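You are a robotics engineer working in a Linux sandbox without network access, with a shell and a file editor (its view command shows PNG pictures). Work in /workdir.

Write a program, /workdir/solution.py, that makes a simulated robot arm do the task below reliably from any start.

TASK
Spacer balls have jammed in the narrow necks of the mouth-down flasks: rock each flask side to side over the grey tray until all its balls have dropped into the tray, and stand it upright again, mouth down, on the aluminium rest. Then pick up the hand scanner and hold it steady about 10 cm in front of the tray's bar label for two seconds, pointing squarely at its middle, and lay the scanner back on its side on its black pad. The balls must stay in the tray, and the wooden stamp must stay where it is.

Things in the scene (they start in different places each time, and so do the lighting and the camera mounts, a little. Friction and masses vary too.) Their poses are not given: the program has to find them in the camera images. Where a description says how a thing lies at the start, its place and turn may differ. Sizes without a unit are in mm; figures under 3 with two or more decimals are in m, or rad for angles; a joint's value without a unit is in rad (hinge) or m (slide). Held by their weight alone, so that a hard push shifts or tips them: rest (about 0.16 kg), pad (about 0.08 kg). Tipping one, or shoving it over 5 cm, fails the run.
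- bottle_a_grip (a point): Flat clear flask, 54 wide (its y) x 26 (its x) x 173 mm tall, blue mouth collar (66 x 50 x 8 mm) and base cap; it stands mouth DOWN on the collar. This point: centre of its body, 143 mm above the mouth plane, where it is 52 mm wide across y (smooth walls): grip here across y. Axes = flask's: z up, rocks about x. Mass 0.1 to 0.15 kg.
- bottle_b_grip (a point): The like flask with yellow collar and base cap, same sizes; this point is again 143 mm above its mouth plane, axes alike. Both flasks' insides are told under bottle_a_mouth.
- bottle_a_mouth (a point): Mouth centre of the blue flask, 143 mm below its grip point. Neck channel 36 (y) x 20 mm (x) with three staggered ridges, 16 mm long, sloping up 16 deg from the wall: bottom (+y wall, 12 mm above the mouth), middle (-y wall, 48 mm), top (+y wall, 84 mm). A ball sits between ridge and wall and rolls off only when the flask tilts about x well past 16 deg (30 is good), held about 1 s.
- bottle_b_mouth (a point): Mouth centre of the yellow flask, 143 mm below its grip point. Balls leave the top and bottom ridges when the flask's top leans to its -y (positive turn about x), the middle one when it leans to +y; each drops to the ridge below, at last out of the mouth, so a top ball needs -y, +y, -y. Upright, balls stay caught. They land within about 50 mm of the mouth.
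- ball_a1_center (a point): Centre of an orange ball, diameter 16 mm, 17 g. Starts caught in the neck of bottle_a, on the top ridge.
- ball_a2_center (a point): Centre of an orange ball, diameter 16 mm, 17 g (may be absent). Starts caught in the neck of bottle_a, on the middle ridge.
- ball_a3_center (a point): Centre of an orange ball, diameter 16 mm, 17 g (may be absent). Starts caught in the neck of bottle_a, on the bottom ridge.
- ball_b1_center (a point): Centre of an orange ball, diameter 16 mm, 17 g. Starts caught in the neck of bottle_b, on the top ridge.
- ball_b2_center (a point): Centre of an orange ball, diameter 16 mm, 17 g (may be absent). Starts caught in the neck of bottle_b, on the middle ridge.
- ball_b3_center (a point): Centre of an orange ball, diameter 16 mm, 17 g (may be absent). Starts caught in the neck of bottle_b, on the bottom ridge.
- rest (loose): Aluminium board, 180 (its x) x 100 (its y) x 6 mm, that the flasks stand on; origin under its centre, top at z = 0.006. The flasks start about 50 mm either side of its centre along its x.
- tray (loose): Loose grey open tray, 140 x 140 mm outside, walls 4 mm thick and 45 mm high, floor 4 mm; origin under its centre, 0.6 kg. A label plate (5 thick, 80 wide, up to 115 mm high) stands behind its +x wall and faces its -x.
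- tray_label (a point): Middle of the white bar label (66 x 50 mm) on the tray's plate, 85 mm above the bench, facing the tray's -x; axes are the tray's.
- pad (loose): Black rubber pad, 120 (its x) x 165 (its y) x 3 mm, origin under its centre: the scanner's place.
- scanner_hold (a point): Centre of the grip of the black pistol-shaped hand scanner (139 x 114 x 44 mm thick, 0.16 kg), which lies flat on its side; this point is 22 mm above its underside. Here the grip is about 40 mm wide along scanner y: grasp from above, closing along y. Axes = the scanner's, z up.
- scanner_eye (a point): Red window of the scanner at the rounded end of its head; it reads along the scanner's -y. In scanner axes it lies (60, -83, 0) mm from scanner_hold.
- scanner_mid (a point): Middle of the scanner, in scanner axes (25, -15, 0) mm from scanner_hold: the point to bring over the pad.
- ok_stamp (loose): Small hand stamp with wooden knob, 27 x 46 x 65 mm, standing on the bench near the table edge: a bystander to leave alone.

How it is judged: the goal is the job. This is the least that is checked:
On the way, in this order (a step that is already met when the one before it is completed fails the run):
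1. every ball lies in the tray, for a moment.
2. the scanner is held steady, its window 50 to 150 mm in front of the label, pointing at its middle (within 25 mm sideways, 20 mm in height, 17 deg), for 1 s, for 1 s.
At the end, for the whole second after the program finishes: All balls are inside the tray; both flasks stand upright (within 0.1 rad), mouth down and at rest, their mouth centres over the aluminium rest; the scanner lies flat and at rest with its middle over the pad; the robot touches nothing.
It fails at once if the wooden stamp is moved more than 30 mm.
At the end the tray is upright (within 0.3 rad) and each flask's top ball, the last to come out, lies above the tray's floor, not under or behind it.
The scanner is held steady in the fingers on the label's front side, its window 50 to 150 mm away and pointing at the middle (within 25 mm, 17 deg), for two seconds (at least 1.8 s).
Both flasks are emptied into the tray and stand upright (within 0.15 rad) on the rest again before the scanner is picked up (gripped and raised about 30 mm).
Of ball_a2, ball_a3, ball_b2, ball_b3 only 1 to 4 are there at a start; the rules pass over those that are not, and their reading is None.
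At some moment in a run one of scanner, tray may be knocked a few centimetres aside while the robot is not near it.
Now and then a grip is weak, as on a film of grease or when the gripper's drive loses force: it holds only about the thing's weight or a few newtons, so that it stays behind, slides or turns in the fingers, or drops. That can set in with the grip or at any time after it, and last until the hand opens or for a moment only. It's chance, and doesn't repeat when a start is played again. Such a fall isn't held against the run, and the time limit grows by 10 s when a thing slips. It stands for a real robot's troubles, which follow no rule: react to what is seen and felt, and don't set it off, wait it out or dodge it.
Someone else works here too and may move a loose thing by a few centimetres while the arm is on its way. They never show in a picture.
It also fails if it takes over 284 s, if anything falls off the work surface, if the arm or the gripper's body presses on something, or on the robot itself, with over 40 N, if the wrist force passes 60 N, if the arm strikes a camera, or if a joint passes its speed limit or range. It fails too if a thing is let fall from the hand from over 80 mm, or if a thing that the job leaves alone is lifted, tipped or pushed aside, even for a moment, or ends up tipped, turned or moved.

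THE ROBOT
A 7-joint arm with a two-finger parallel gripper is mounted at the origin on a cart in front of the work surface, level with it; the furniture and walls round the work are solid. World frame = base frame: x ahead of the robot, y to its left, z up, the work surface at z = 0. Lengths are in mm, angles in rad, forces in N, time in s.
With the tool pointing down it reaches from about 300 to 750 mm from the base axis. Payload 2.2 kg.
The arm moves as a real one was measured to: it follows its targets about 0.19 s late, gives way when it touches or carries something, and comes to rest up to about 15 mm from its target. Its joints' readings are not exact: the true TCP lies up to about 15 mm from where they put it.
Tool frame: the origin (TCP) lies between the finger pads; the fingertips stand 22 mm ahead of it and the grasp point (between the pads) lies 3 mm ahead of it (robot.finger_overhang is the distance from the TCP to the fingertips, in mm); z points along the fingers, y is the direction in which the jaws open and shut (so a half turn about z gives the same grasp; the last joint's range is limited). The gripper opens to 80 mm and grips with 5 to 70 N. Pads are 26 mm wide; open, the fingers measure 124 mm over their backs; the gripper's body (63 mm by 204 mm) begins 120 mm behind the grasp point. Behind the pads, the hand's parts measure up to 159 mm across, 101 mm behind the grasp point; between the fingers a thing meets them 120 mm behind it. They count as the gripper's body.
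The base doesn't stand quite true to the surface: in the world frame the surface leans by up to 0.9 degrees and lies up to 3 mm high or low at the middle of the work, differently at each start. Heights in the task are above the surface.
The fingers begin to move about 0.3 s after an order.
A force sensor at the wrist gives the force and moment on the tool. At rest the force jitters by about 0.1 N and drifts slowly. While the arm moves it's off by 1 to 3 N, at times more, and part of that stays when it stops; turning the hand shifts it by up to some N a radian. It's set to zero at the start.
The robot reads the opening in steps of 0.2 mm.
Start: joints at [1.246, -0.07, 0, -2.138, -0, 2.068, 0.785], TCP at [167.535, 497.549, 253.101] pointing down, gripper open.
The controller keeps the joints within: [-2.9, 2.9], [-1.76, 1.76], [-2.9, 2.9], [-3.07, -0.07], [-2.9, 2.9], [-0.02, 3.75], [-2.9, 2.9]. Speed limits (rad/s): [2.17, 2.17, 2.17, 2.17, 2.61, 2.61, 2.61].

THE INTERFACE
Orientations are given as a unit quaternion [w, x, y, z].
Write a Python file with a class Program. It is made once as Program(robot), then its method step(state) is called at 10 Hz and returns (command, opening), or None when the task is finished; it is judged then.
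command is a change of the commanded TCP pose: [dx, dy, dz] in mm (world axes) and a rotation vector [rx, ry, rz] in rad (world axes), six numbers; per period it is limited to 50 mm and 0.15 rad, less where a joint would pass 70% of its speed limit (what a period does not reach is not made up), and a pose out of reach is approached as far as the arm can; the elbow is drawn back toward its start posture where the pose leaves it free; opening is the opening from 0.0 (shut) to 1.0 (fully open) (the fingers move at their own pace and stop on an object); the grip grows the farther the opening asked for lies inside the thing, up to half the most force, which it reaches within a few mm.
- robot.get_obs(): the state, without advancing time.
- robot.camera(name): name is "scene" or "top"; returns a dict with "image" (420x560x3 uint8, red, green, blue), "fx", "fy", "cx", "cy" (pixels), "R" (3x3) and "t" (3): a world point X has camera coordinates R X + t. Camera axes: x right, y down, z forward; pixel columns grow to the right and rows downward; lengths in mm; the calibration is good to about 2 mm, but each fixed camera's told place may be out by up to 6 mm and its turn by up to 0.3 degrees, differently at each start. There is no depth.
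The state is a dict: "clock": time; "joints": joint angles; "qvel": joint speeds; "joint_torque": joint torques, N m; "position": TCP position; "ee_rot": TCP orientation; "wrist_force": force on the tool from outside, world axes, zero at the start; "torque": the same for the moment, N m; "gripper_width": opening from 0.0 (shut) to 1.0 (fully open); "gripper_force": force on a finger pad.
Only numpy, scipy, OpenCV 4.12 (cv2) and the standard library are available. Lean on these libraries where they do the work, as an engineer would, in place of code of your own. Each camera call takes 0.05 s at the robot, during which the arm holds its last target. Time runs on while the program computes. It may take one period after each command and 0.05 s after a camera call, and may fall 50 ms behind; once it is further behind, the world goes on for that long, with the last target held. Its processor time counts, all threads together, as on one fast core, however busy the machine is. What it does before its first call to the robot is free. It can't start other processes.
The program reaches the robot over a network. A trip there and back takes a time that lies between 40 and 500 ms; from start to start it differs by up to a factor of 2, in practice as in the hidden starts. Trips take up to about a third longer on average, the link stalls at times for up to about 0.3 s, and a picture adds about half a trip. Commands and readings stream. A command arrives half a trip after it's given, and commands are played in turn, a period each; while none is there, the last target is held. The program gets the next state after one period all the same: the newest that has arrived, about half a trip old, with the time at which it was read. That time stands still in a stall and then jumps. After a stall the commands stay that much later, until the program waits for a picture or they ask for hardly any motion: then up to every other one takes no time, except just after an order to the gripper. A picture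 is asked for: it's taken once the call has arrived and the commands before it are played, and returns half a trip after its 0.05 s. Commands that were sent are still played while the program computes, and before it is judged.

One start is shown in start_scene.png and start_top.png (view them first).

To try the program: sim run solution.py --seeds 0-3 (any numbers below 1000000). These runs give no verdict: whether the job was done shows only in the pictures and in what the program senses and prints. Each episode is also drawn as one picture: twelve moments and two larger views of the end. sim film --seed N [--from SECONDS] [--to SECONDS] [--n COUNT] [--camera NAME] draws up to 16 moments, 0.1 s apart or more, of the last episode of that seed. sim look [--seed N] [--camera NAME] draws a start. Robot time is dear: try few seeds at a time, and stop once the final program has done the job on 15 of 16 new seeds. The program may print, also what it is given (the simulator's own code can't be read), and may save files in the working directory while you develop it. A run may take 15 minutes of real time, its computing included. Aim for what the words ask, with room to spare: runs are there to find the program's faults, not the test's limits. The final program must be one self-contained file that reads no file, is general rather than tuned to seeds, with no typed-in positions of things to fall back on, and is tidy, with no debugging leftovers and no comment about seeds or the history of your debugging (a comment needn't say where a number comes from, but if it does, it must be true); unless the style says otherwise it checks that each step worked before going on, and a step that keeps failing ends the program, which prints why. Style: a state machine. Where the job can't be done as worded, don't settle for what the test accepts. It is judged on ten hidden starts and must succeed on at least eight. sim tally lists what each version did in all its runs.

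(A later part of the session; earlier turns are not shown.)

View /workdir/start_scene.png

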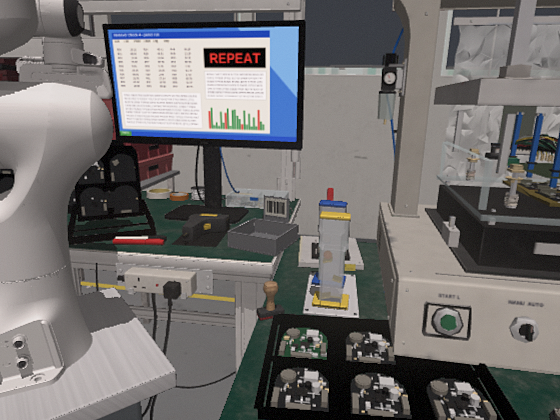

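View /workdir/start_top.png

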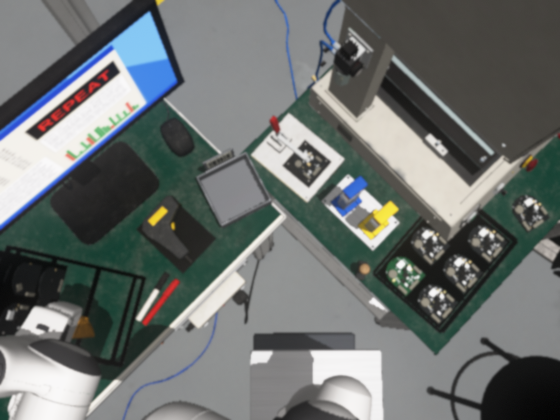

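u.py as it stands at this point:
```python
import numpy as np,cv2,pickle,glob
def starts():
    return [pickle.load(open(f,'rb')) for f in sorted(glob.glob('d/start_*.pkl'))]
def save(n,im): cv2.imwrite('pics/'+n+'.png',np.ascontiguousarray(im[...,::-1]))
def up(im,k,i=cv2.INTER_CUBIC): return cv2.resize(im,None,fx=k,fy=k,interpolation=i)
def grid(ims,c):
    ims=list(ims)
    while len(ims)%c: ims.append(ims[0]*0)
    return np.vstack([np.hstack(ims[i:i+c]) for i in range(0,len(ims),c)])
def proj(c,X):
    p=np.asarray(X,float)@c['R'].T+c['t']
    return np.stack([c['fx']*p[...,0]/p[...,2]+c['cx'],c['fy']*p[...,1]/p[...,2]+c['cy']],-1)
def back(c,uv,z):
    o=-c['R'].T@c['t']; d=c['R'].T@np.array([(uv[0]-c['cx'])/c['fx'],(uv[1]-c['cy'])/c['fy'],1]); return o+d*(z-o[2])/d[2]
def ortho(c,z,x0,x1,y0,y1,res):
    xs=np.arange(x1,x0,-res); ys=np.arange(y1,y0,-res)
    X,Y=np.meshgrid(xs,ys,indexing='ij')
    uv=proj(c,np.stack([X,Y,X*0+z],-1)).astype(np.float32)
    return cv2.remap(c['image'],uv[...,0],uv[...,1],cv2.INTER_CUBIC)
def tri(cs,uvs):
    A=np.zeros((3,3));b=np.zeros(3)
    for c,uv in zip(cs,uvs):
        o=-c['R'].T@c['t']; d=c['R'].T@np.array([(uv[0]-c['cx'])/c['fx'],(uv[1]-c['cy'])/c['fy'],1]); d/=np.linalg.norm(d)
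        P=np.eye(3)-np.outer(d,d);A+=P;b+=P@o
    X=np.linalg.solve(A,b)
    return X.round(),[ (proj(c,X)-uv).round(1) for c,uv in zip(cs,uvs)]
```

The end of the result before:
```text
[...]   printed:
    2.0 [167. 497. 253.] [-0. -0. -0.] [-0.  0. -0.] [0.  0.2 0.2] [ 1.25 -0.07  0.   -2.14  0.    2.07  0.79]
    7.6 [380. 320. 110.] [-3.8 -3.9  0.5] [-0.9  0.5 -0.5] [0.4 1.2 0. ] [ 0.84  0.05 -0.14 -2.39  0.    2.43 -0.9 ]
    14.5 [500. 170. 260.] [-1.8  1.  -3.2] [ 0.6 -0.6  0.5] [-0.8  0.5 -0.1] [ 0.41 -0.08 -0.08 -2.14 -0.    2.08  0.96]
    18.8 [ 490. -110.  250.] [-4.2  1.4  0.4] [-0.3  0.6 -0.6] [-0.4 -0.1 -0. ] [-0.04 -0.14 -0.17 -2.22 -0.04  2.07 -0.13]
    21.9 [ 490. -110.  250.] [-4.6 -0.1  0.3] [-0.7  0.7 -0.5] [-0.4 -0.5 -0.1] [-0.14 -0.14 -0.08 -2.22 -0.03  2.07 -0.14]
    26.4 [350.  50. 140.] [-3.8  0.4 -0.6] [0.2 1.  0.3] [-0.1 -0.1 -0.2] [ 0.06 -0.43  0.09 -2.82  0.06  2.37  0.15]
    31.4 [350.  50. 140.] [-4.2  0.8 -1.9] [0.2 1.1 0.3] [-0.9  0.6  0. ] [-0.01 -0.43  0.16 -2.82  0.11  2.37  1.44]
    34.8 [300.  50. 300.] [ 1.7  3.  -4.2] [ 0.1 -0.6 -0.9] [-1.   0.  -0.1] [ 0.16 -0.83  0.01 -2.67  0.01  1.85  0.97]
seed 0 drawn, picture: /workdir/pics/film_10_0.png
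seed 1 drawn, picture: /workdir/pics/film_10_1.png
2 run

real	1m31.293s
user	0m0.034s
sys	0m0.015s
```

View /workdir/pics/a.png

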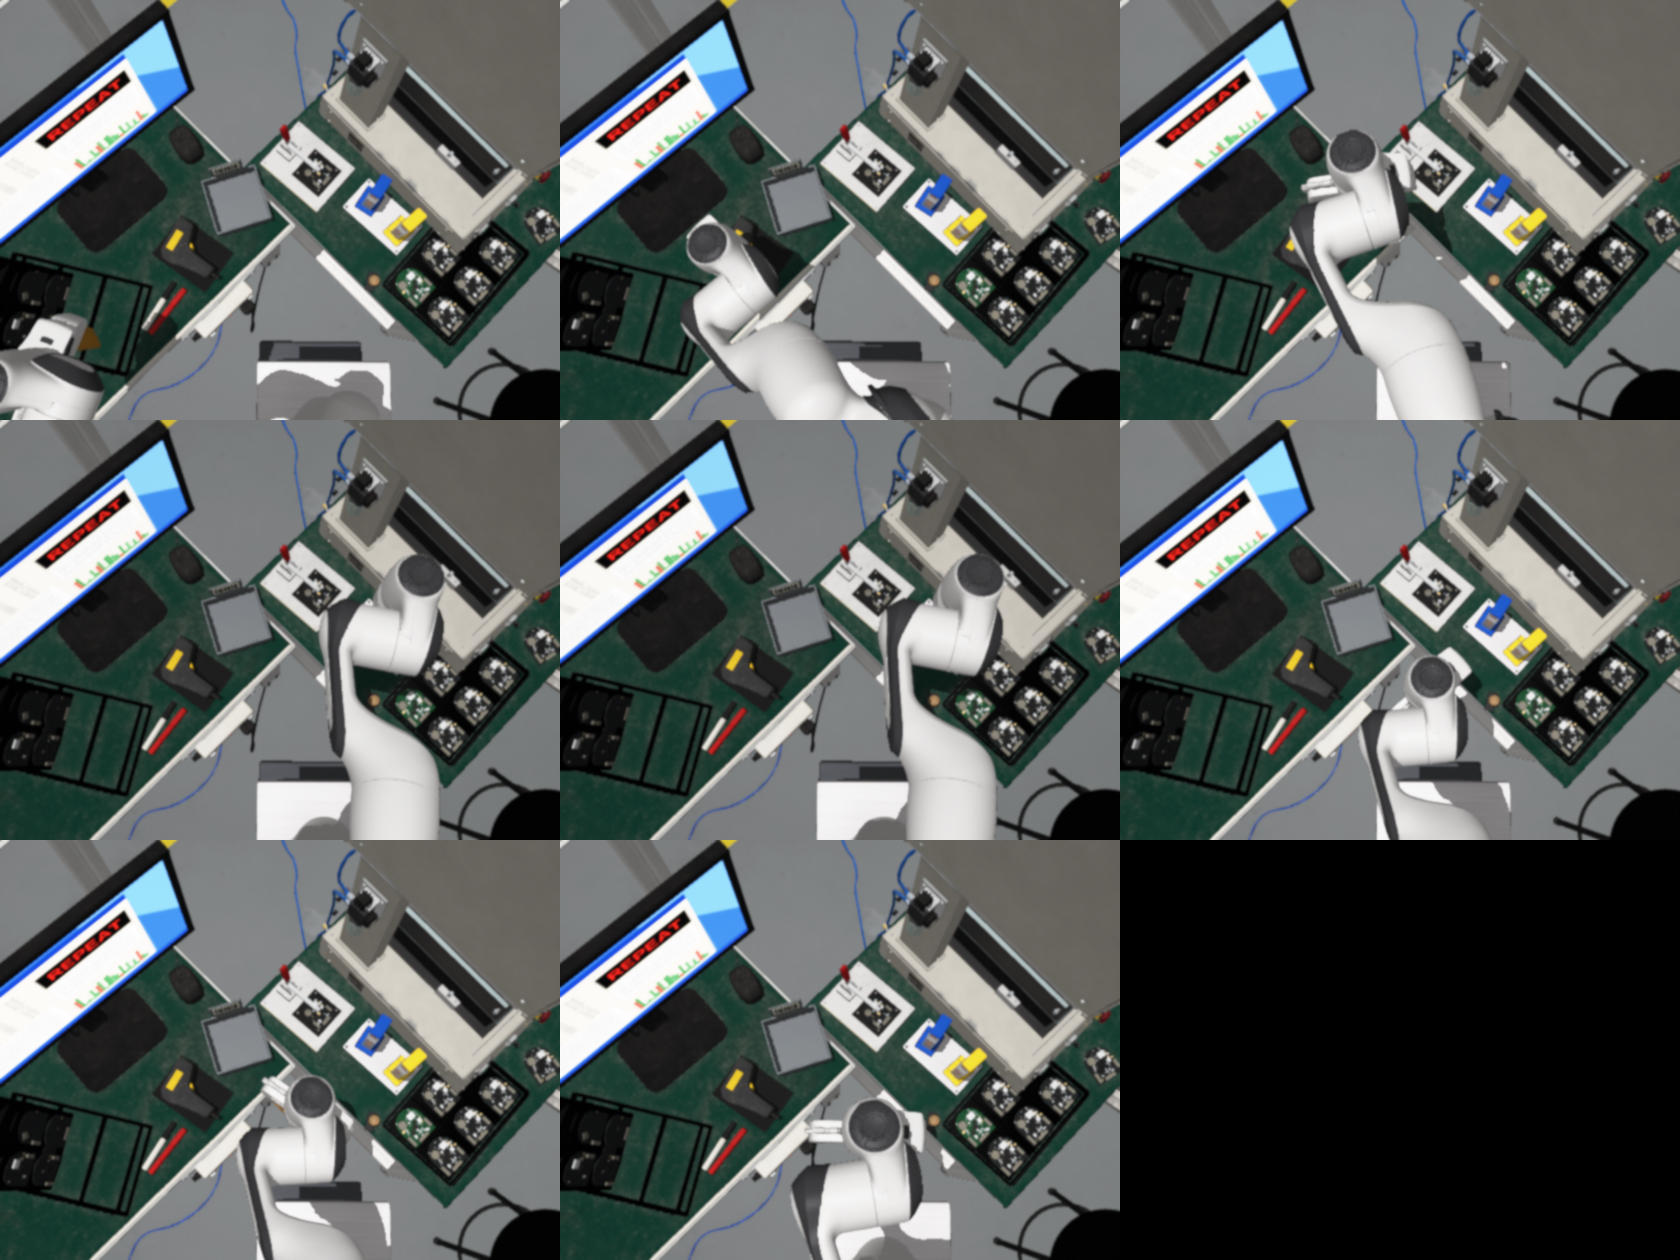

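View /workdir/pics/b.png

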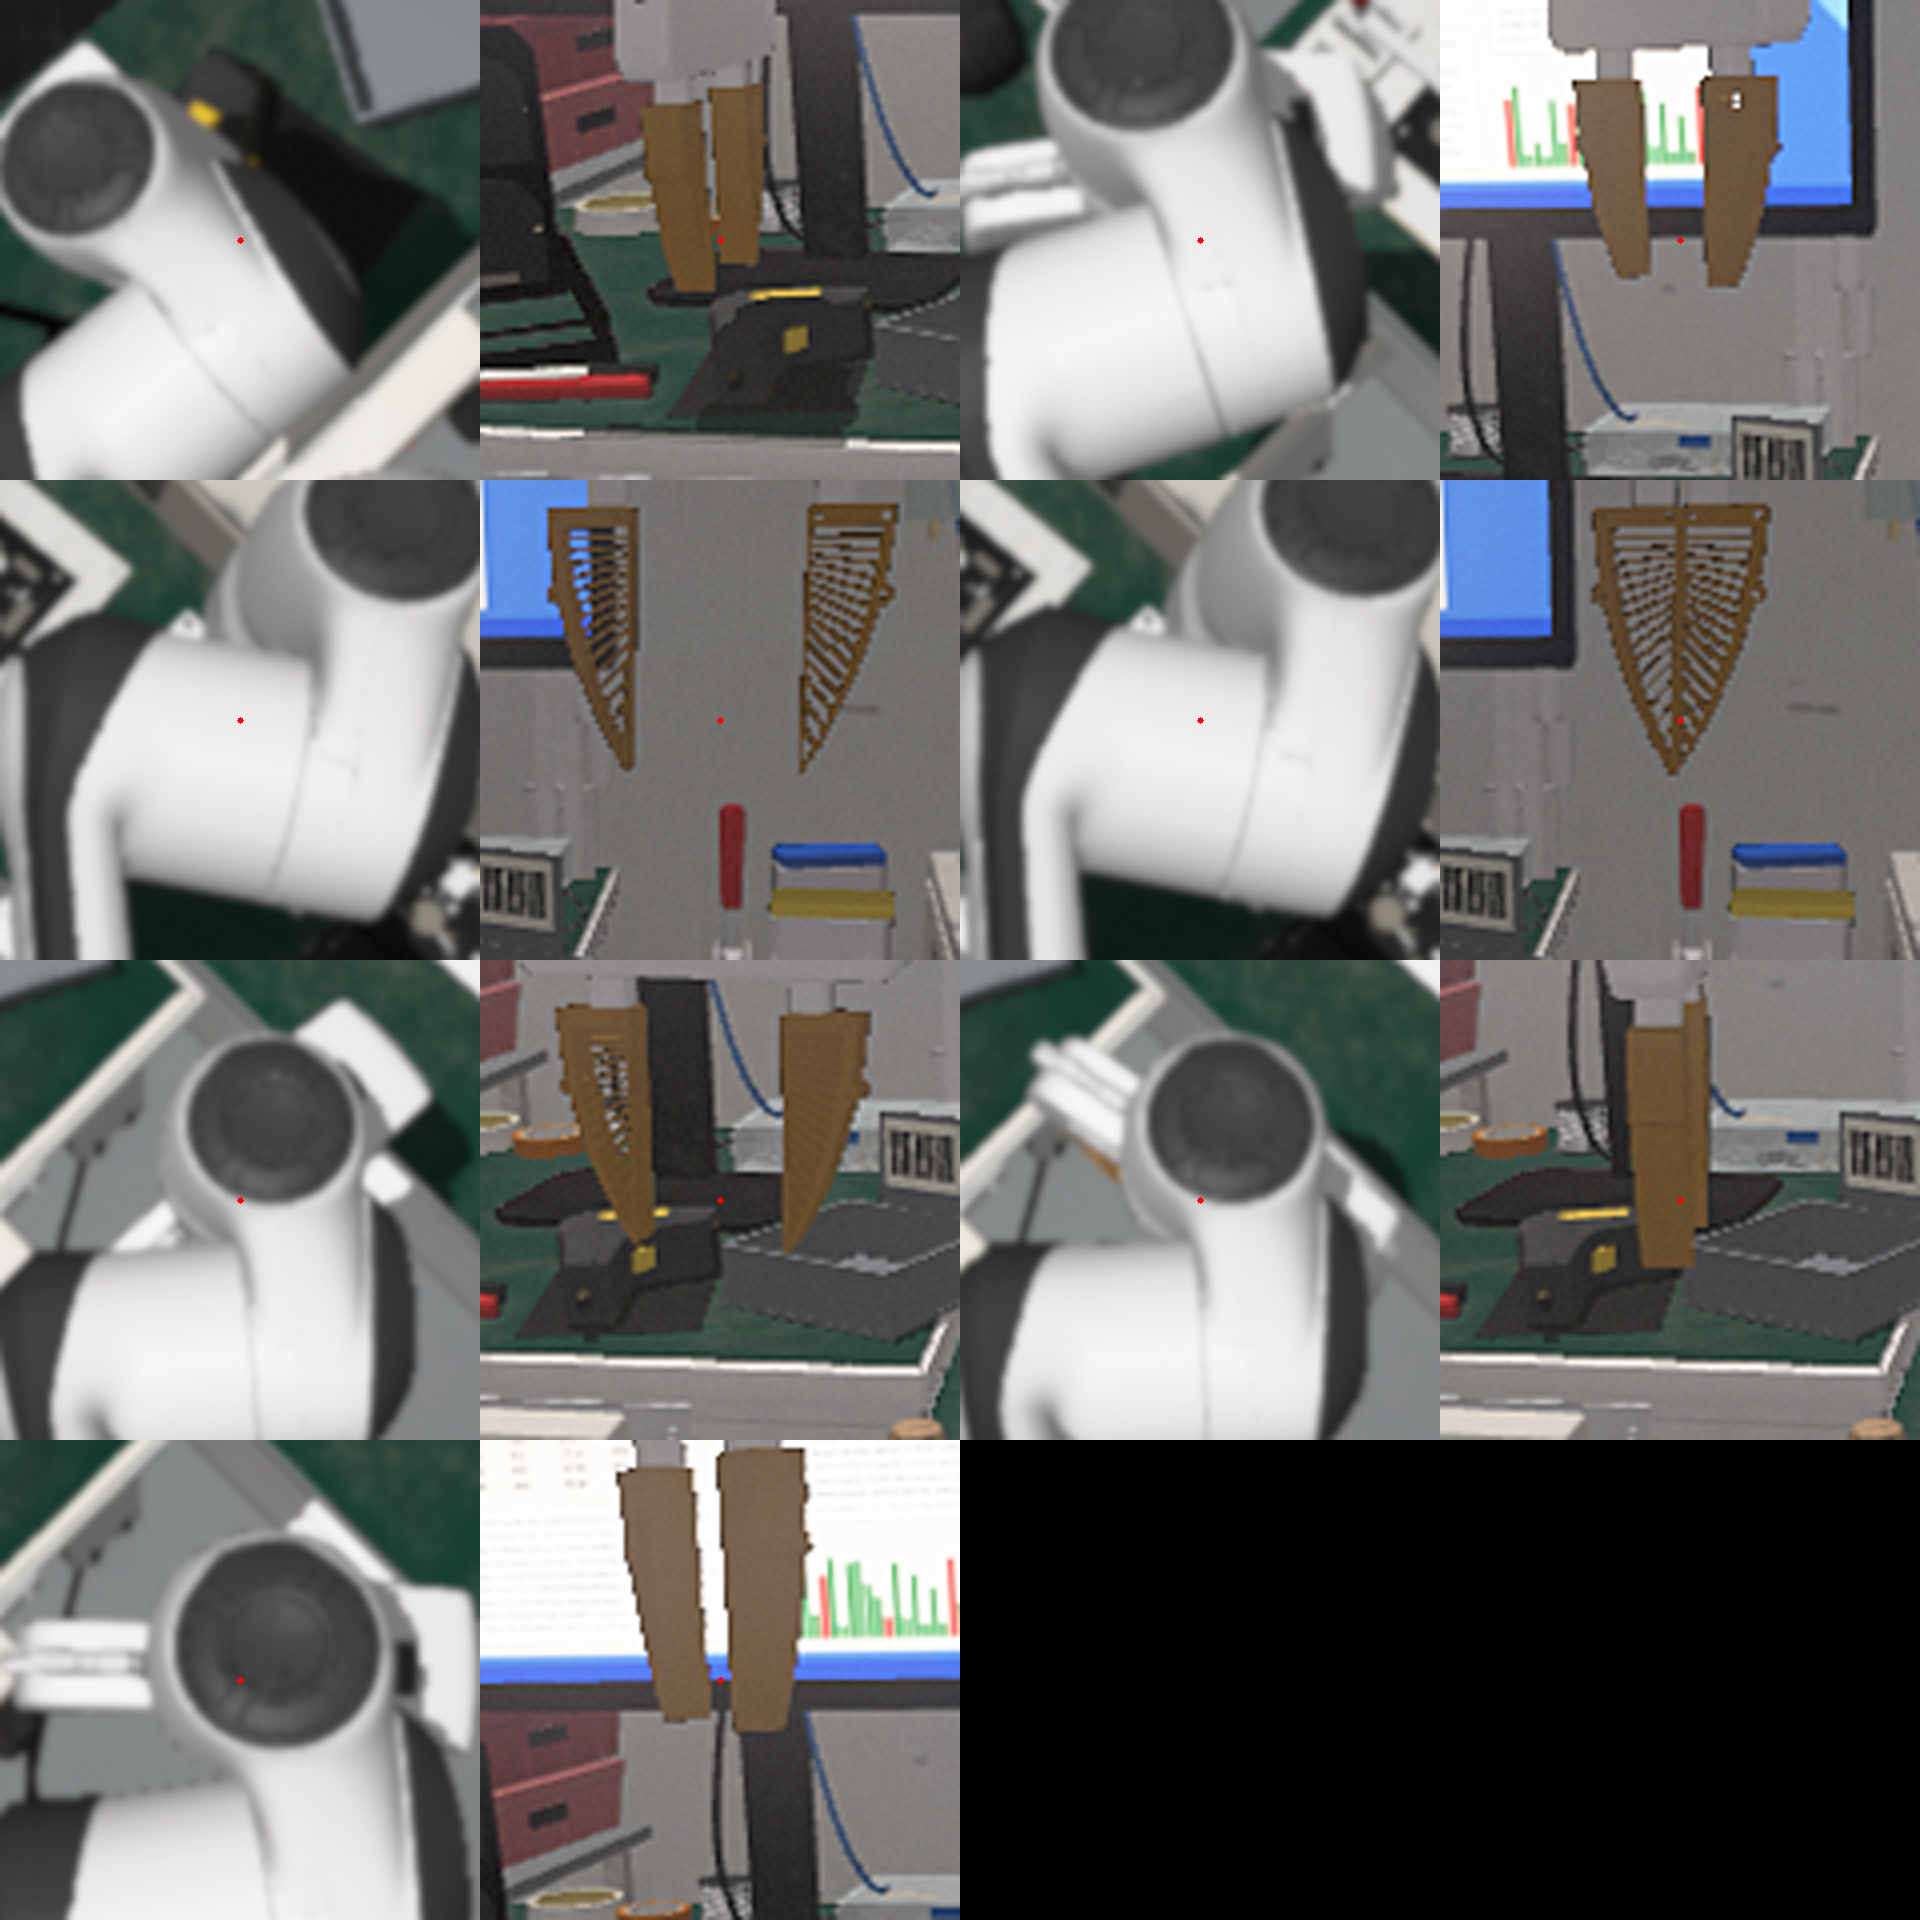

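```bash
cd /workdir; cat > m1.py <<'E'
from u import *
from scipy.spatial.transform import Rotation as Rot
S=starts()
acc=[]
for s in S:
    im=ortho(s['top'],44,250,600,150,500,.5); f=im.astype(float)
    y=(np.minimum(f[...,0],f[...,1])-f[...,2]); m=(y>.5*y.max()).astype(np.uint8)
    n,l,st,c=cv2.connectedComponentsWithStats(m); k=1+np.argmax(st[1:,4])
    P=np.argwhere(l==k); W=np.c_[600-P[:,0]*.5,500-P[:,1]*.5]; c=W.mean(0); e,v=np.linalg.eigh(np.cov(W.T)); d=v[:,1]*np.sign(v[0,1])
    print(c.round(),np.sqrt(12*e).round(1),np.degrees(np.arctan2(d[1],d[0])).round())
    ey=-d; ex=np.array([ey[1],-ey[0]])
    X,Y=np.meshgrid(np.arange(-150,60,.25),np.arange(70,-100,-.25))
    Q=c+X[...,None]*ex+Y[...,None]*ey
    uv=proj(s['top'],np.dstack([Q,X*0+44])).astype(np.float32)
    acc.append(cv2.remap(s['top']['image'],uv[...,0],uv[...,1],cv2.INTER_CUBIC))
a=(255*np.clip(np.mean(acc,0)/160,0,1)**.8).astype(np.uint8)
for x in range(-140,60,20): cv2.line(a,((x+150)*4,0),((x+150)*4,999),(255,0,0));cv2.putText(a,str(x),((x+150)*4,15),0,.5,(255,255,255))
for y in range(-80,70,20): cv2.line(a,(0,(70-y)*4),(999,(70-y)*4),(255,0,0));cv2.putText(a,str(y),(0,(70-y)*4),0,.5,(255,255,255))
save('a',a)
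for f in sorted(glob.glob('d/p2*')):
  L,P=pickle.load(open(f,'rb'))
  A=[];b=[]
  for p in P[1:]:
    c=p['top'];R=Rot.from_quat(p['st']['ee_rot'],scalar_first=True);T=p['st']['position']
    uv=proj(c,T+R.apply([0,0,-400]))
    g=c['image'].mean(2); m=((g<140)).astype(np.uint8); n,l=cv2.connectedComponents(m); k=l[int(uv[1]),int(uv[0])]
    Q=np.argwhere(l==k)[:,::-1]; cc=Q.mean(0); r=np.sqrt(len(Q)/np.pi)
    o=-c['R'].T@c['t']; 
    print(cc.round(1),r.round(1),[R.inv().apply(back(c,cc,T[2]+h)-T).round(1) for h in (380,400,420)], (r*(c['R']@(T+[0,0,400])+c['t'])[2]/c['fx']).round(1))
o=[]
for p in P[2:]:
    c=p['scene'];R=Rot.from_quat(p['st']['ee_rot'],scalar_first=True);T=p['st']['position'];w=p['st']['gripper_width']*40
    uv=proj(c,T); x,y=(uv-[55,80]).astype(int); im=up(c['image'][y:y+110,x:x+110],5)
    for sg in(1,-1):
        V=np.array([[a*hx,sg*(w+b*t),z] for z,t,hx in[(22,1.5,9),(-20,22,12),(-58,36,13),(-98,39.5,13)] for a in(1,-1) for b in (0,1)])
        q=(proj(c,T+R.apply(V))-[x,y]+.5)*5-.5; cv2.polylines(im,[cv2.convexHull(q.astype(np.int32))],True,(0,255,0))
    o.append(im); print(c['image'][int(uv[1])-20,int(uv[0])-30:int(uv[0])+30:5].tolist())
save('b',grid(o,3))
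E
python3 m1.py
```

View /workdir/pics/a.png

View /workdir/pics/b.png

View /workdir/pics/film_10_1.png

```text
[429. 391.] [19.1 50.3] -29.0
[448. 375.] [18.9 49.9] -31.0
[443. 363.] [19.  50.2] -30.0
[472. 391.] [19.3 50.3] -30.0
[480. 350.] [20.1 50.8] -65.0
[451. 409.] [19.9 50.8] -45.0
[467. 395.] [19.6 50.8] -42.0
[448. 347.] [19.9 50.8] -54.0
[290.7 206.3] 241.9 [array([-207.6, -132. , -376.7]), array([-204.8, -134.8, -396.7]), array([-202. , -137.6, -416.6])] 386.7
[287.4 207.2] 240.3 [array([ -93.2,   63.1, -381.7]), array([ -96.7,   62.3, -401.7]), array([-100.2,   61.4, -421.8])] 331.7
[279.5 202.7] 241.5 [array([  84.3, -202.7, -380.3]), array([  81. , -205.2, -400.2]), array([  77.7, -207.7, -420.2])] 334.5
[279.8 202.9] 241.7 [array([  83.2, -201.7, -381.6]), array([  79.7, -204.1, -401.6]), array([  76.3, -206.5, -421.5])] 334.6
[289.9 200.2] 237.5 [array([  93.3,   34.9, -381.6]), array([  90.2,   31.7, -401.5]), array([  87.1,   28.6, -421.5])] 364.6
[290.5 198.6] 235.9 [array([  58.9,  -82.6, -381.9]), array([  55. ,  -80.3, -401.8]), array([  51.2,  -78. , -421.7])] 362.8
[314.  285.5] 26.1 [array([   4.7,   -4. , -380. ]), array([   3.9,   -5.1, -400. ]), array([   3.1,   -6.1, -420. ])] 32.6
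[293.  196.4] 212.1 [array([-215.7, -144.5, -376.4]), array([-213. , -146.7, -396.4]), array([-210.2, -149. , -416.4])] 335.7
[292.2 200.9] 221.2 [array([-100.1,   77.5, -381.9]), array([-103. ,   76.3, -401.9]), array([-105.9,   75.1, -421.9])] 300.7
[290.6 201.8] 219.7 [array([  59. , -192.6, -380. ]), array([  56.7, -195.2, -400. ]), array([  54.4, -197.7, -419.9])] 301.2
[290.8 202. ] 220.0 [array([  57.9, -191.7, -381.2]), array([  55.5, -194.2, -401.1]), array([  53.1, -196.6, -421.1])] 301.5
[301.5 249.8] 21.3 [array([   3.5,  -10.2, -380. ]), array([   2.8,  -12.1, -399.9]), array([   2. ,  -14. , -419.9])] 32.6
[269.6 189.9] 202.4 [array([  43.5,  -99.3, -381.7]), array([  40.3,  -96.9, -401.6]), array([  37. ,  -94.4, -421.6])] 309.7
[305.2 282.4] 26.1 [array([  -2.2,   -9.4, -380. ]), array([  -2.4,  -10.3, -400. ]), array([  -2.5,  -11.3, -420. ])] 32.4
[[120, 189, 134], [78, 56, 17], [93, 65, 31], [104, 72, 36], [96, 56, 25], [169, 209, 167], [146, 195, 146], [238, 156, 150], [96, 66, 32], [98, 69, 31], [89, 63, 32], [67, 98, 167]]
[[0, 5, 12], [98, 79, 61], [140, 133, 125], [138, 132, 124], [140, 134, 126], [137, 132, 123], [140, 133, 124], [140, 133, 125], [136, 132, 123], [140, 132, 123], [129, 124, 118], [126, 121, 117]]
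[[21, 20, 21], [140, 134, 126], [144, 138, 133], [102, 72, 30], [110, 99, 89], [129, 122, 116], [108, 76, 35], [121, 94, 69], [95, 82, 72], [105, 68, 26], [142, 135, 127], [141, 134, 124]]
[[108, 91, 77], [151, 149, 145], [85, 60, 27], [24, 21, 22], [25, 22, 23], [17, 14, 16], [143, 138, 129], [171, 170, 162], [156, 155, 150], [151, 148, 143], [105, 73, 36], [111, 78, 38]]
[[85, 90, 82], [157, 150, 145], [142, 138, 130], [11, 15, 17], [109, 75, 34], [108, 74, 35], [175, 123, 59], [120, 83, 40], [154, 154, 147], [158, 157, 151], [157, 157, 153], [153, 153, 151]]
[[236, 232, 233], [236, 232, 233], [84, 59, 24], [105, 73, 33], [106, 74, 33], [176, 165, 164], [245, 244, 250], [101, 71, 32], [100, 68, 31], [104, 73, 38], [87, 52, 9], [255, 250, 250]]
```

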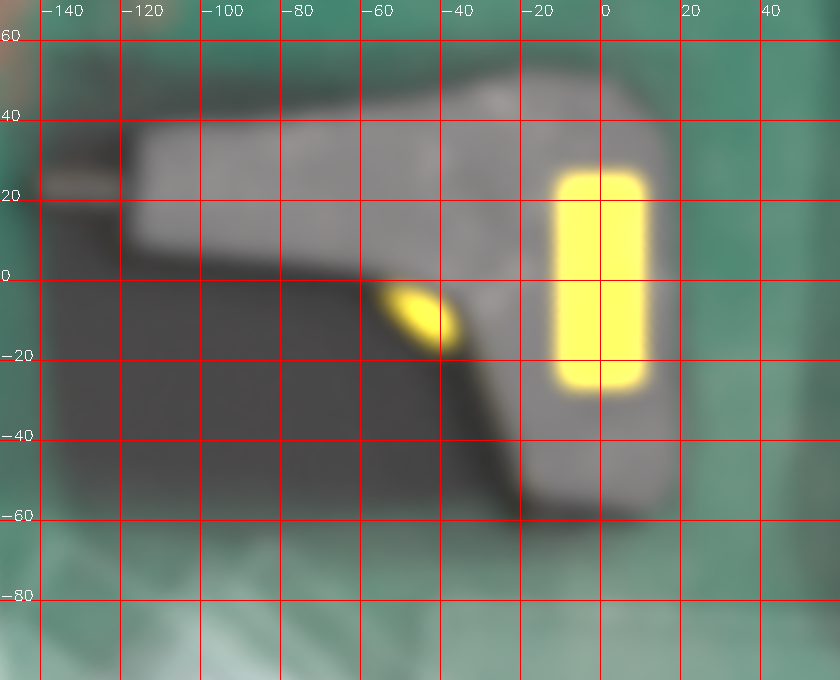

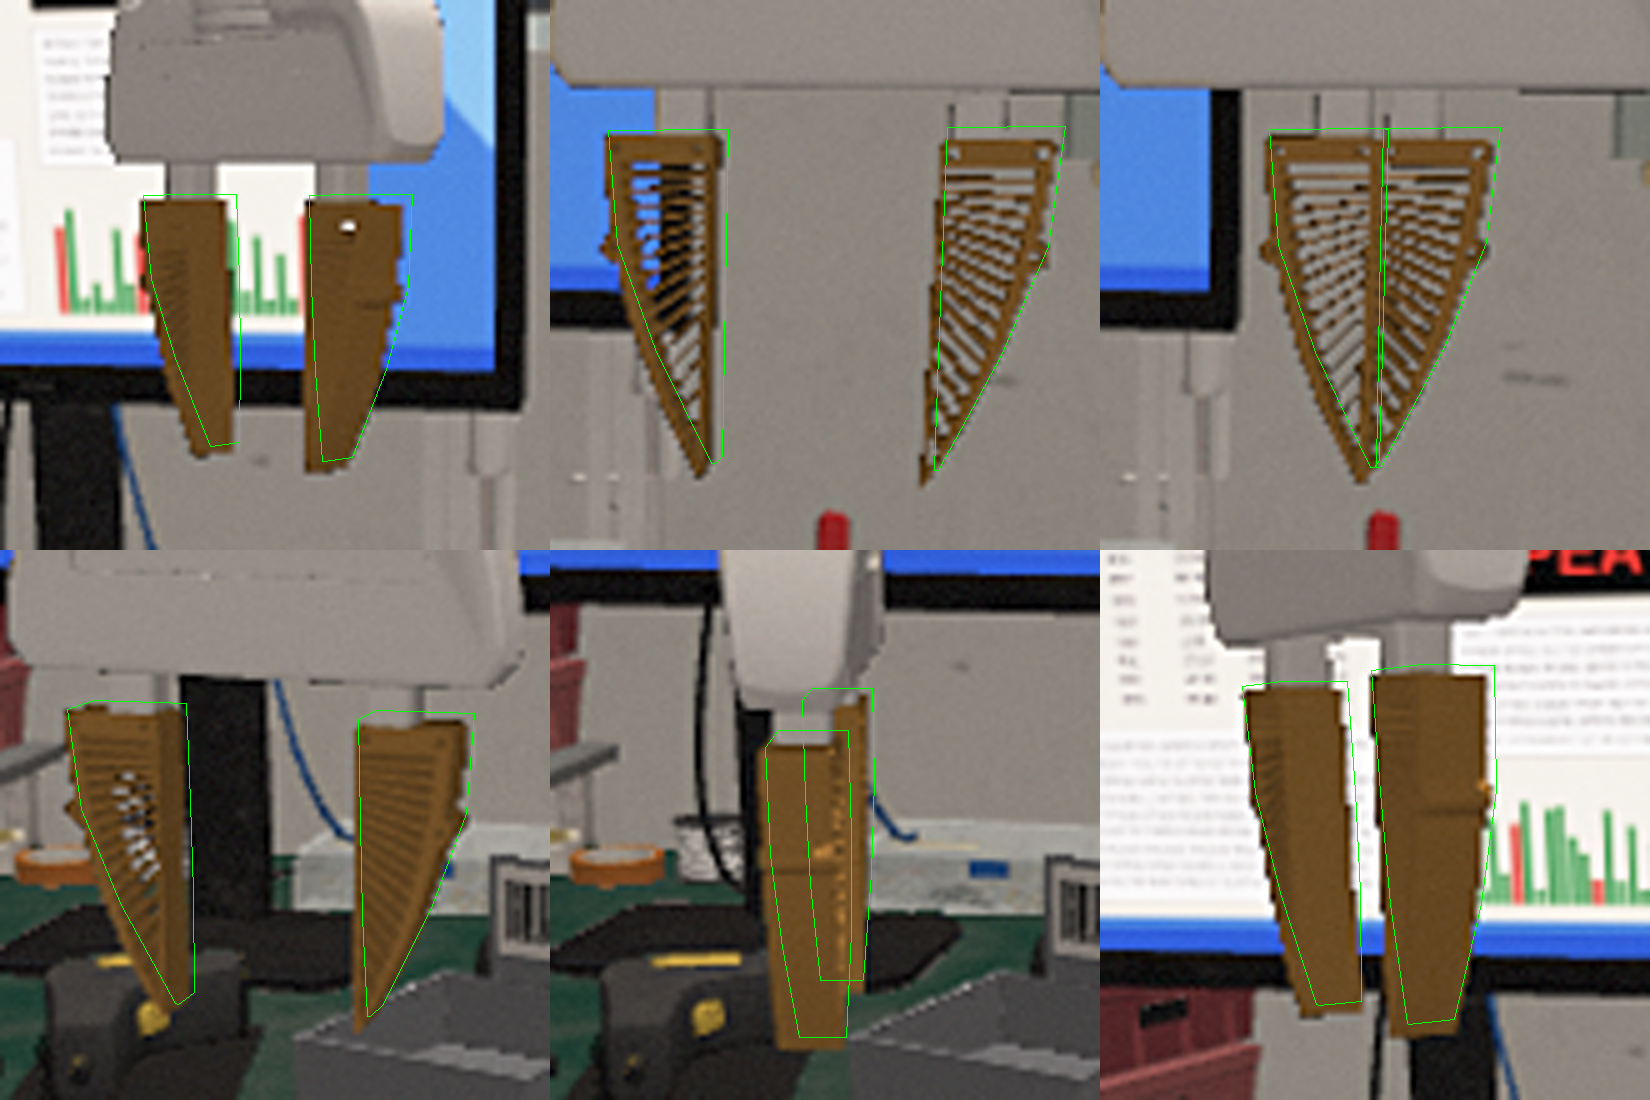

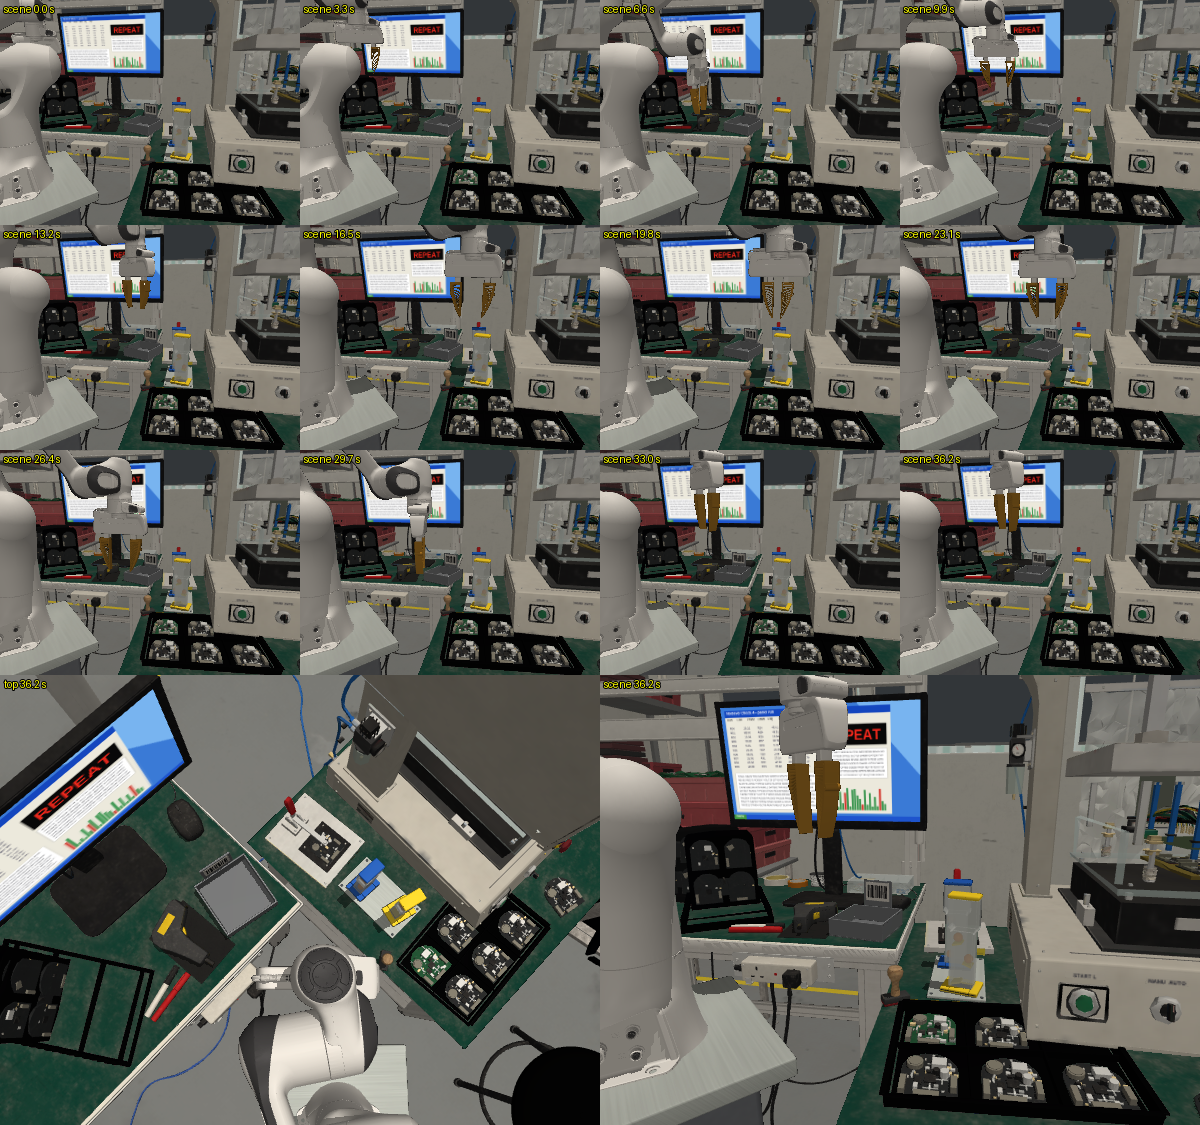

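```bash
cd /workdir; cat > vis.py <<'E'
from dataclasses import dataclass
from functools import cached_property
from itertools import product

import cv2
import numpy as np
from scipy.spatial.transform import Rotation

cv2.setNumThreads(1)

UP = np.array([0.0, 0.0, 1.0])

# ---------------------------------------------------------------- shapes (mm)
# A shape is a list of (vertices of a convex part, shade), painted in order.


def box(size, centre):
    return np.array(list(product((-0.5, 0.5), repeat=3))) * size + centre


def disc(radius, z):
    a = np.linspace(0, 2 * np.pi, 32, endpoint=False)
    return np.c_[radius * np.cos(a), radius * np.sin(a), np.full_like(a, z)]


def prism(outline, z0, z1):
    return np.array([(x, y, z) for x, y in outline for z in (z0, z1)], float)


# Flask: origin at its grip point.
MOUTH = np.array([0.0, 0.0, -143.0])
CAP = [(box((26, 54, 6), (0, 0, 27)), 1.0)]
COLLAR = [(box((50, 66, 8), (0, 0, -139)), 0.9), (box((24, 42, 100), (0, 0, -85)), 0.1)]
REST = [(box((180, 100, 6), (0, 0, -3)), 1.0)]

# Tray: origin at the middle of its rim.
RIM_HEIGHT = 45.0
LABEL = np.array([70.0, 0.0, 40.0])
TRAY_ABOVE = [(box((140, 140, 45), (0, 0, -22.5)), 0.0), (box((140, 140, 0), (0, 0, 0)), 1.0),
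              (box((132, 132, 0), (0, 0, 0)), 0.1)]

# Scanner: origin at its hold point.
EYE = np.array([60.0, -83.0, 0.0])
MID = np.array([25.0, -15.0, 0.0])
SCANNER_MARKS = [(box((14, 12, 14), (15, -31, 0)), 0.7), (box((20, 50, 1), (60, -22, 22.5)), 1.0)]
SCANNER_BODY = [prism([(-57, -15), (-57, 17), (45, 31), (65, 28), (79, 12), (79, -22), (0, -22)], -22, 22),
                prism([(25, -22), (41, -80), (72, -82), (79, -70), (79, -22)], -22, 22)]
PAD = box((120, 165, 3), (0, 0, -1.5))

# Hand: tool frame. The dark cover of the last joint lies on the tool axis.
WRIST_COVER = np.array([0.0, 0.0, -345.0])
WRIST = [(disc(41, WRIST_COVER[2]), 1.0), (disc(34.5, WRIST_COVER[2]), 0.0)]
FINGER_PROFILE = ((22, 2, 10), (-20, 22, 12), (-58, 35, 13), (-97, 39, 13))  # z, thickness, half width


def fingers(width):
    return [(np.array([(sx * half, side * (width / 2 + back * thick), z)
                       for z, thick, half in FINGER_PROFILE for sx in (-1, 1) for back in (0, 1)]), 1.0)
            for side in (-1, 1)]


def turn(yaw):
    return Rotation.from_rotvec(UP * yaw)


def wrap(angle, period=2 * np.pi):
    return (angle + period / 2) % period - period / 2


# --------------------------------------------------------------------- vision

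HUES = {"blue": (220, 18), "yellow": (53, 13), "brown": (33, 10), "orange": (22, 14), "green": (155, 35)}


def edge_field(grey):
    """Edge strength and direction, the same whichever side is brighter."""
    g = (cv2.Sobel(grey, cv2.CV_32F, 1, 0) + 1j * cv2.Sobel(grey, cv2.CV_32F, 0, 1)) / 8
    doubled = g * g / (np.abs(g) + 1e-6) / (np.abs(g) + 0.1)
    return np.dstack([doubled.real, doubled.imag]).astype(np.float32)


class View:
    """One calibrated picture."""

    def __init__(self, shot):
        self.image = shot["image"]
        self.R, self.t = np.asarray(shot["R"]), np.asarray(shot["t"])
        self.focal = np.array([shot["fx"], shot["fy"]])
        self.centre = np.array([shot["cx"], shot["cy"]])
        self.origin = -self.R.T @ self.t
        self.hsv = cv2.cvtColor(self.image.astype(np.float32) / 255, cv2.COLOR_RGB2HSV)
        self.fields = {}

    def project(self, points):
        p = points @ self.R.T + self.t
        return p[..., :2] / p[..., 2:] * self.focal + self.centre

    def ray(self, pixel):
        d = self.R.T @ np.r_[(pixel - self.centre) / self.focal, 1.0]
        return d / np.linalg.norm(d)

    def on_plane(self, pixel, z):
        d = self.ray(pixel)
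        return self.origin + d * (z - self.origin[2]) / d[2]

    def field(self, name):
        """How much each pixel looks like the named colour or feature."""
        if name not in self.fields:
            hue, sat, val = cv2.split(self.hsv)
            if name == "edges":
                field = edge_field(np.log(val + 0.05))
            elif name == "white":
                field = val * (1 - sat)
            elif name == "bare":
                field = 1 - np.minimum(self.field("green") / 0.25, 1)
            else:
                mean, spread = HUES[name]
                field = sat * val / (val + 0.1) * np.exp(-(wrap(hue - mean, 360) / spread) ** 2)
            if name == "brown":
                field = cv2.morphologyEx(field, cv2.MORPH_CLOSE, np.ones((4, 4), np.uint8), anchor=(-1, -1)) if 0 else cv2.morphologyEx(field, cv2.MORPH_CLOSE, np.ones((5, 5), np.uint8))
            self.fields[name] = field
        return self.fields[name]

    def paint(self, shape, position, rotation, margin=4, fine=4):
        """Draw a shape as this camera would see it. Returns the patch and its corner pixel."""
        outlines = [self.project(rotation.apply(part) + position) for part, _ in shape]
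        every = np.vstack(outlines)
        corner = np.floor(every.min(0)).astype(int) - margin
        w, h = np.ceil(every.max(0)).astype(int) + margin + 1 - corner
        canvas = np.zeros((h * fine, w * fine), np.float32)
        for outline, (_, shade) in zip(outlines, shape):
            points = np.round(((outline - corner + 0.5) * fine - 0.5) * 16).astype(np.int32)
            cv2.fillConvexPoly(canvas, cv2.convexHull(points), shade, shift=4)
        patch = cv2.resize(canvas, (w, h), interpolation=cv2.INTER_AREA)
        return cv2.GaussianBlur(patch, (0, 0), 0.8), corner

    def match(self, name, shape, position, rotation, reach):
        """Slide a shape up to `reach` pixels over a field. Returns (score, pixel of its origin)."""
        patch, corner = self.paint(shape, position, rotation)
        if name == "edges":
            patch = edge_field(patch)
        size = np.array(patch.shape[1::-1]) + 2 * reach
        move = np.float32(np.c_[np.eye(2), reach - corner])
        window = cv2.warpAffine(self.field(name), move, tuple(size), flags=cv2.INTER_NEAREST)
        scores = cv2.matchTemplate(window, patch, cv2.TM_CCOEFF_NORMED)
        _, best, _, (u, v) = cv2.minMaxLoc(scores)
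        shift = np.array([peak(scores[v], u), peak(scores[:, u], v)]) - reach
        return best, self.project(position) + shift


def peak(values, i):
    """Index of a maximum, refined by a parabola through its neighbours."""
    if not 0 < i < len(values) - 1:
        return float(i)
    a, b, c = values[i - 1:i + 2]
    return i + 0.5 * (a - c) / min(a - 2 * b + c, -1e-9)
E
cat > t1.py <<'E'
from u import *
from vis import *
import vis
for f in sorted(glob.glob('d/p2*')):
  L,P=pickle.load(open(f,'rb'))
  for p in P[1:]:
    t=View(p['top']);s=View(p['scene']);R=Rotation.from_quat(p['st']['ee_rot'],scalar_first=True);T=p['st']['position']
    o=[]
    for h in (-345,-365,-385):
        r=32.5*(t.origin[2]-T[2]+h)/(t.origin[2]-T[2]-400)
        C=T+R.apply([0,0,h])
        sc,uv=t.match('white',[(disc(r+8,0),1.),(disc(r,0),0.)],C,R,15)
        o+= [round(sc,2),(t.on_plane(uv,C[2])-C).round(1)[:2]]
    sc,uv=s.match('brown',fingers(p['st']['gripper_width']*80),T,R,14)
    print(T.round(),*o,'|',round(sc,2),((uv-s.project(T))*np.linalg.norm(T-s.origin)/396).round(1))
  print()
E
python3 t1.py
python3 -c "
from u import *
S=starts();s=S[4]
save('a',np.hstack([up(s['scene']['image'][195:325,295:375],8),up(s['scene']['image'][185:265,215:315],8)[:,:,:].repeat(1,0).tolist()and np.pad(up(s['scene']['image'][185:265,215:315],8),((0,400),(0,0),(0,0)))]))"
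```

View /workdir/pics/a.png

```text
[376. 316. 110.] 0.42 [4.9 3.2] 0.42 [ 2.2 -2. ] 0.41 [-0.4 -7.3] | 0.93 [-4.1 -0.4]
[498. 171. 257.] 0.35 [10.   3.3] 0.36 [4.3 1.4] 0.36 [-1.3 -0.3] | 0.9 [-3.5 -2.2]
[ 486. -109.  250.] 0.28 [7.6 0.4] 0.29 [1.8 5.3] 0.29 [-4.  10.1] | 0.91 [-2.6 -1.8]
[ 485. -110.  250.] 0.29 [8.  0.6] 0.29 [2.1 5.2] 0.29 [-3.7  9.8] | 0.91 [-2.5 -2. ]
[346.  50. 139.] 0.31 [ 5.7 -0.7] 0.32 [3.4 0.4] 0.33 [1.1 1.3] | 0.94 [-3.6 -0.9]
[346.  51. 138.] 0.34 [3.6 2.8] 0.34 [1.4 3.7] 0.34 [-1.   4.9] | 0.9 [-3.9  1.9]
[302.  53. 296.] 0.5 [6.9 2. ] 0.5 [6.1 3.1] 0.5 [5.3 4.2] | 0.89 [-2.7 -3.7]

[376. 316. 111.] 0.44 [-3.   8.4] 0.43 [-5.1  3. ] 0.42 [-7.3 -2.5] | 0.92 [-4.2  4.8]
[498. 171. 257.] 0.28 [0.9 8.5] 0.27 [-4.3  6.7] 0.28 [-9.4  4.9] | 0.92 [-5.1  3.1]
[ 486. -109.  250.] 0.31 [1.  5.4] 0.32 [-4.3 10.3] 0.31 [-9.7 15.1] | 0.92 [-4.1  3.1]
[ 485. -110.  250.] 0.32 [1.3 5.6] 0.33 [-4.1 10.2] 0.31 [-9.5 14.8] | 0.9 [-4.1  3.2]
[346.  50. 139.] 0.35 [-1.1  3.9] 0.35 [-3.   4.8] 0.35 [-4.8  5.7] | 0.94 [-3.5  3.9]
[346.  51. 138.] 0.29 [-3.7  7.4] 0.29 [-5.7  8.2] 0.29 [-7.4  9.1] | 0.91 [-3.7  6.1]
[302.  53. 296.] 0.36 [-1.4  6.4] 0.36 [-1.6  7.3] 0.36 [-1.7  8.3] | 0.89 [-2.7  2.7]
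```

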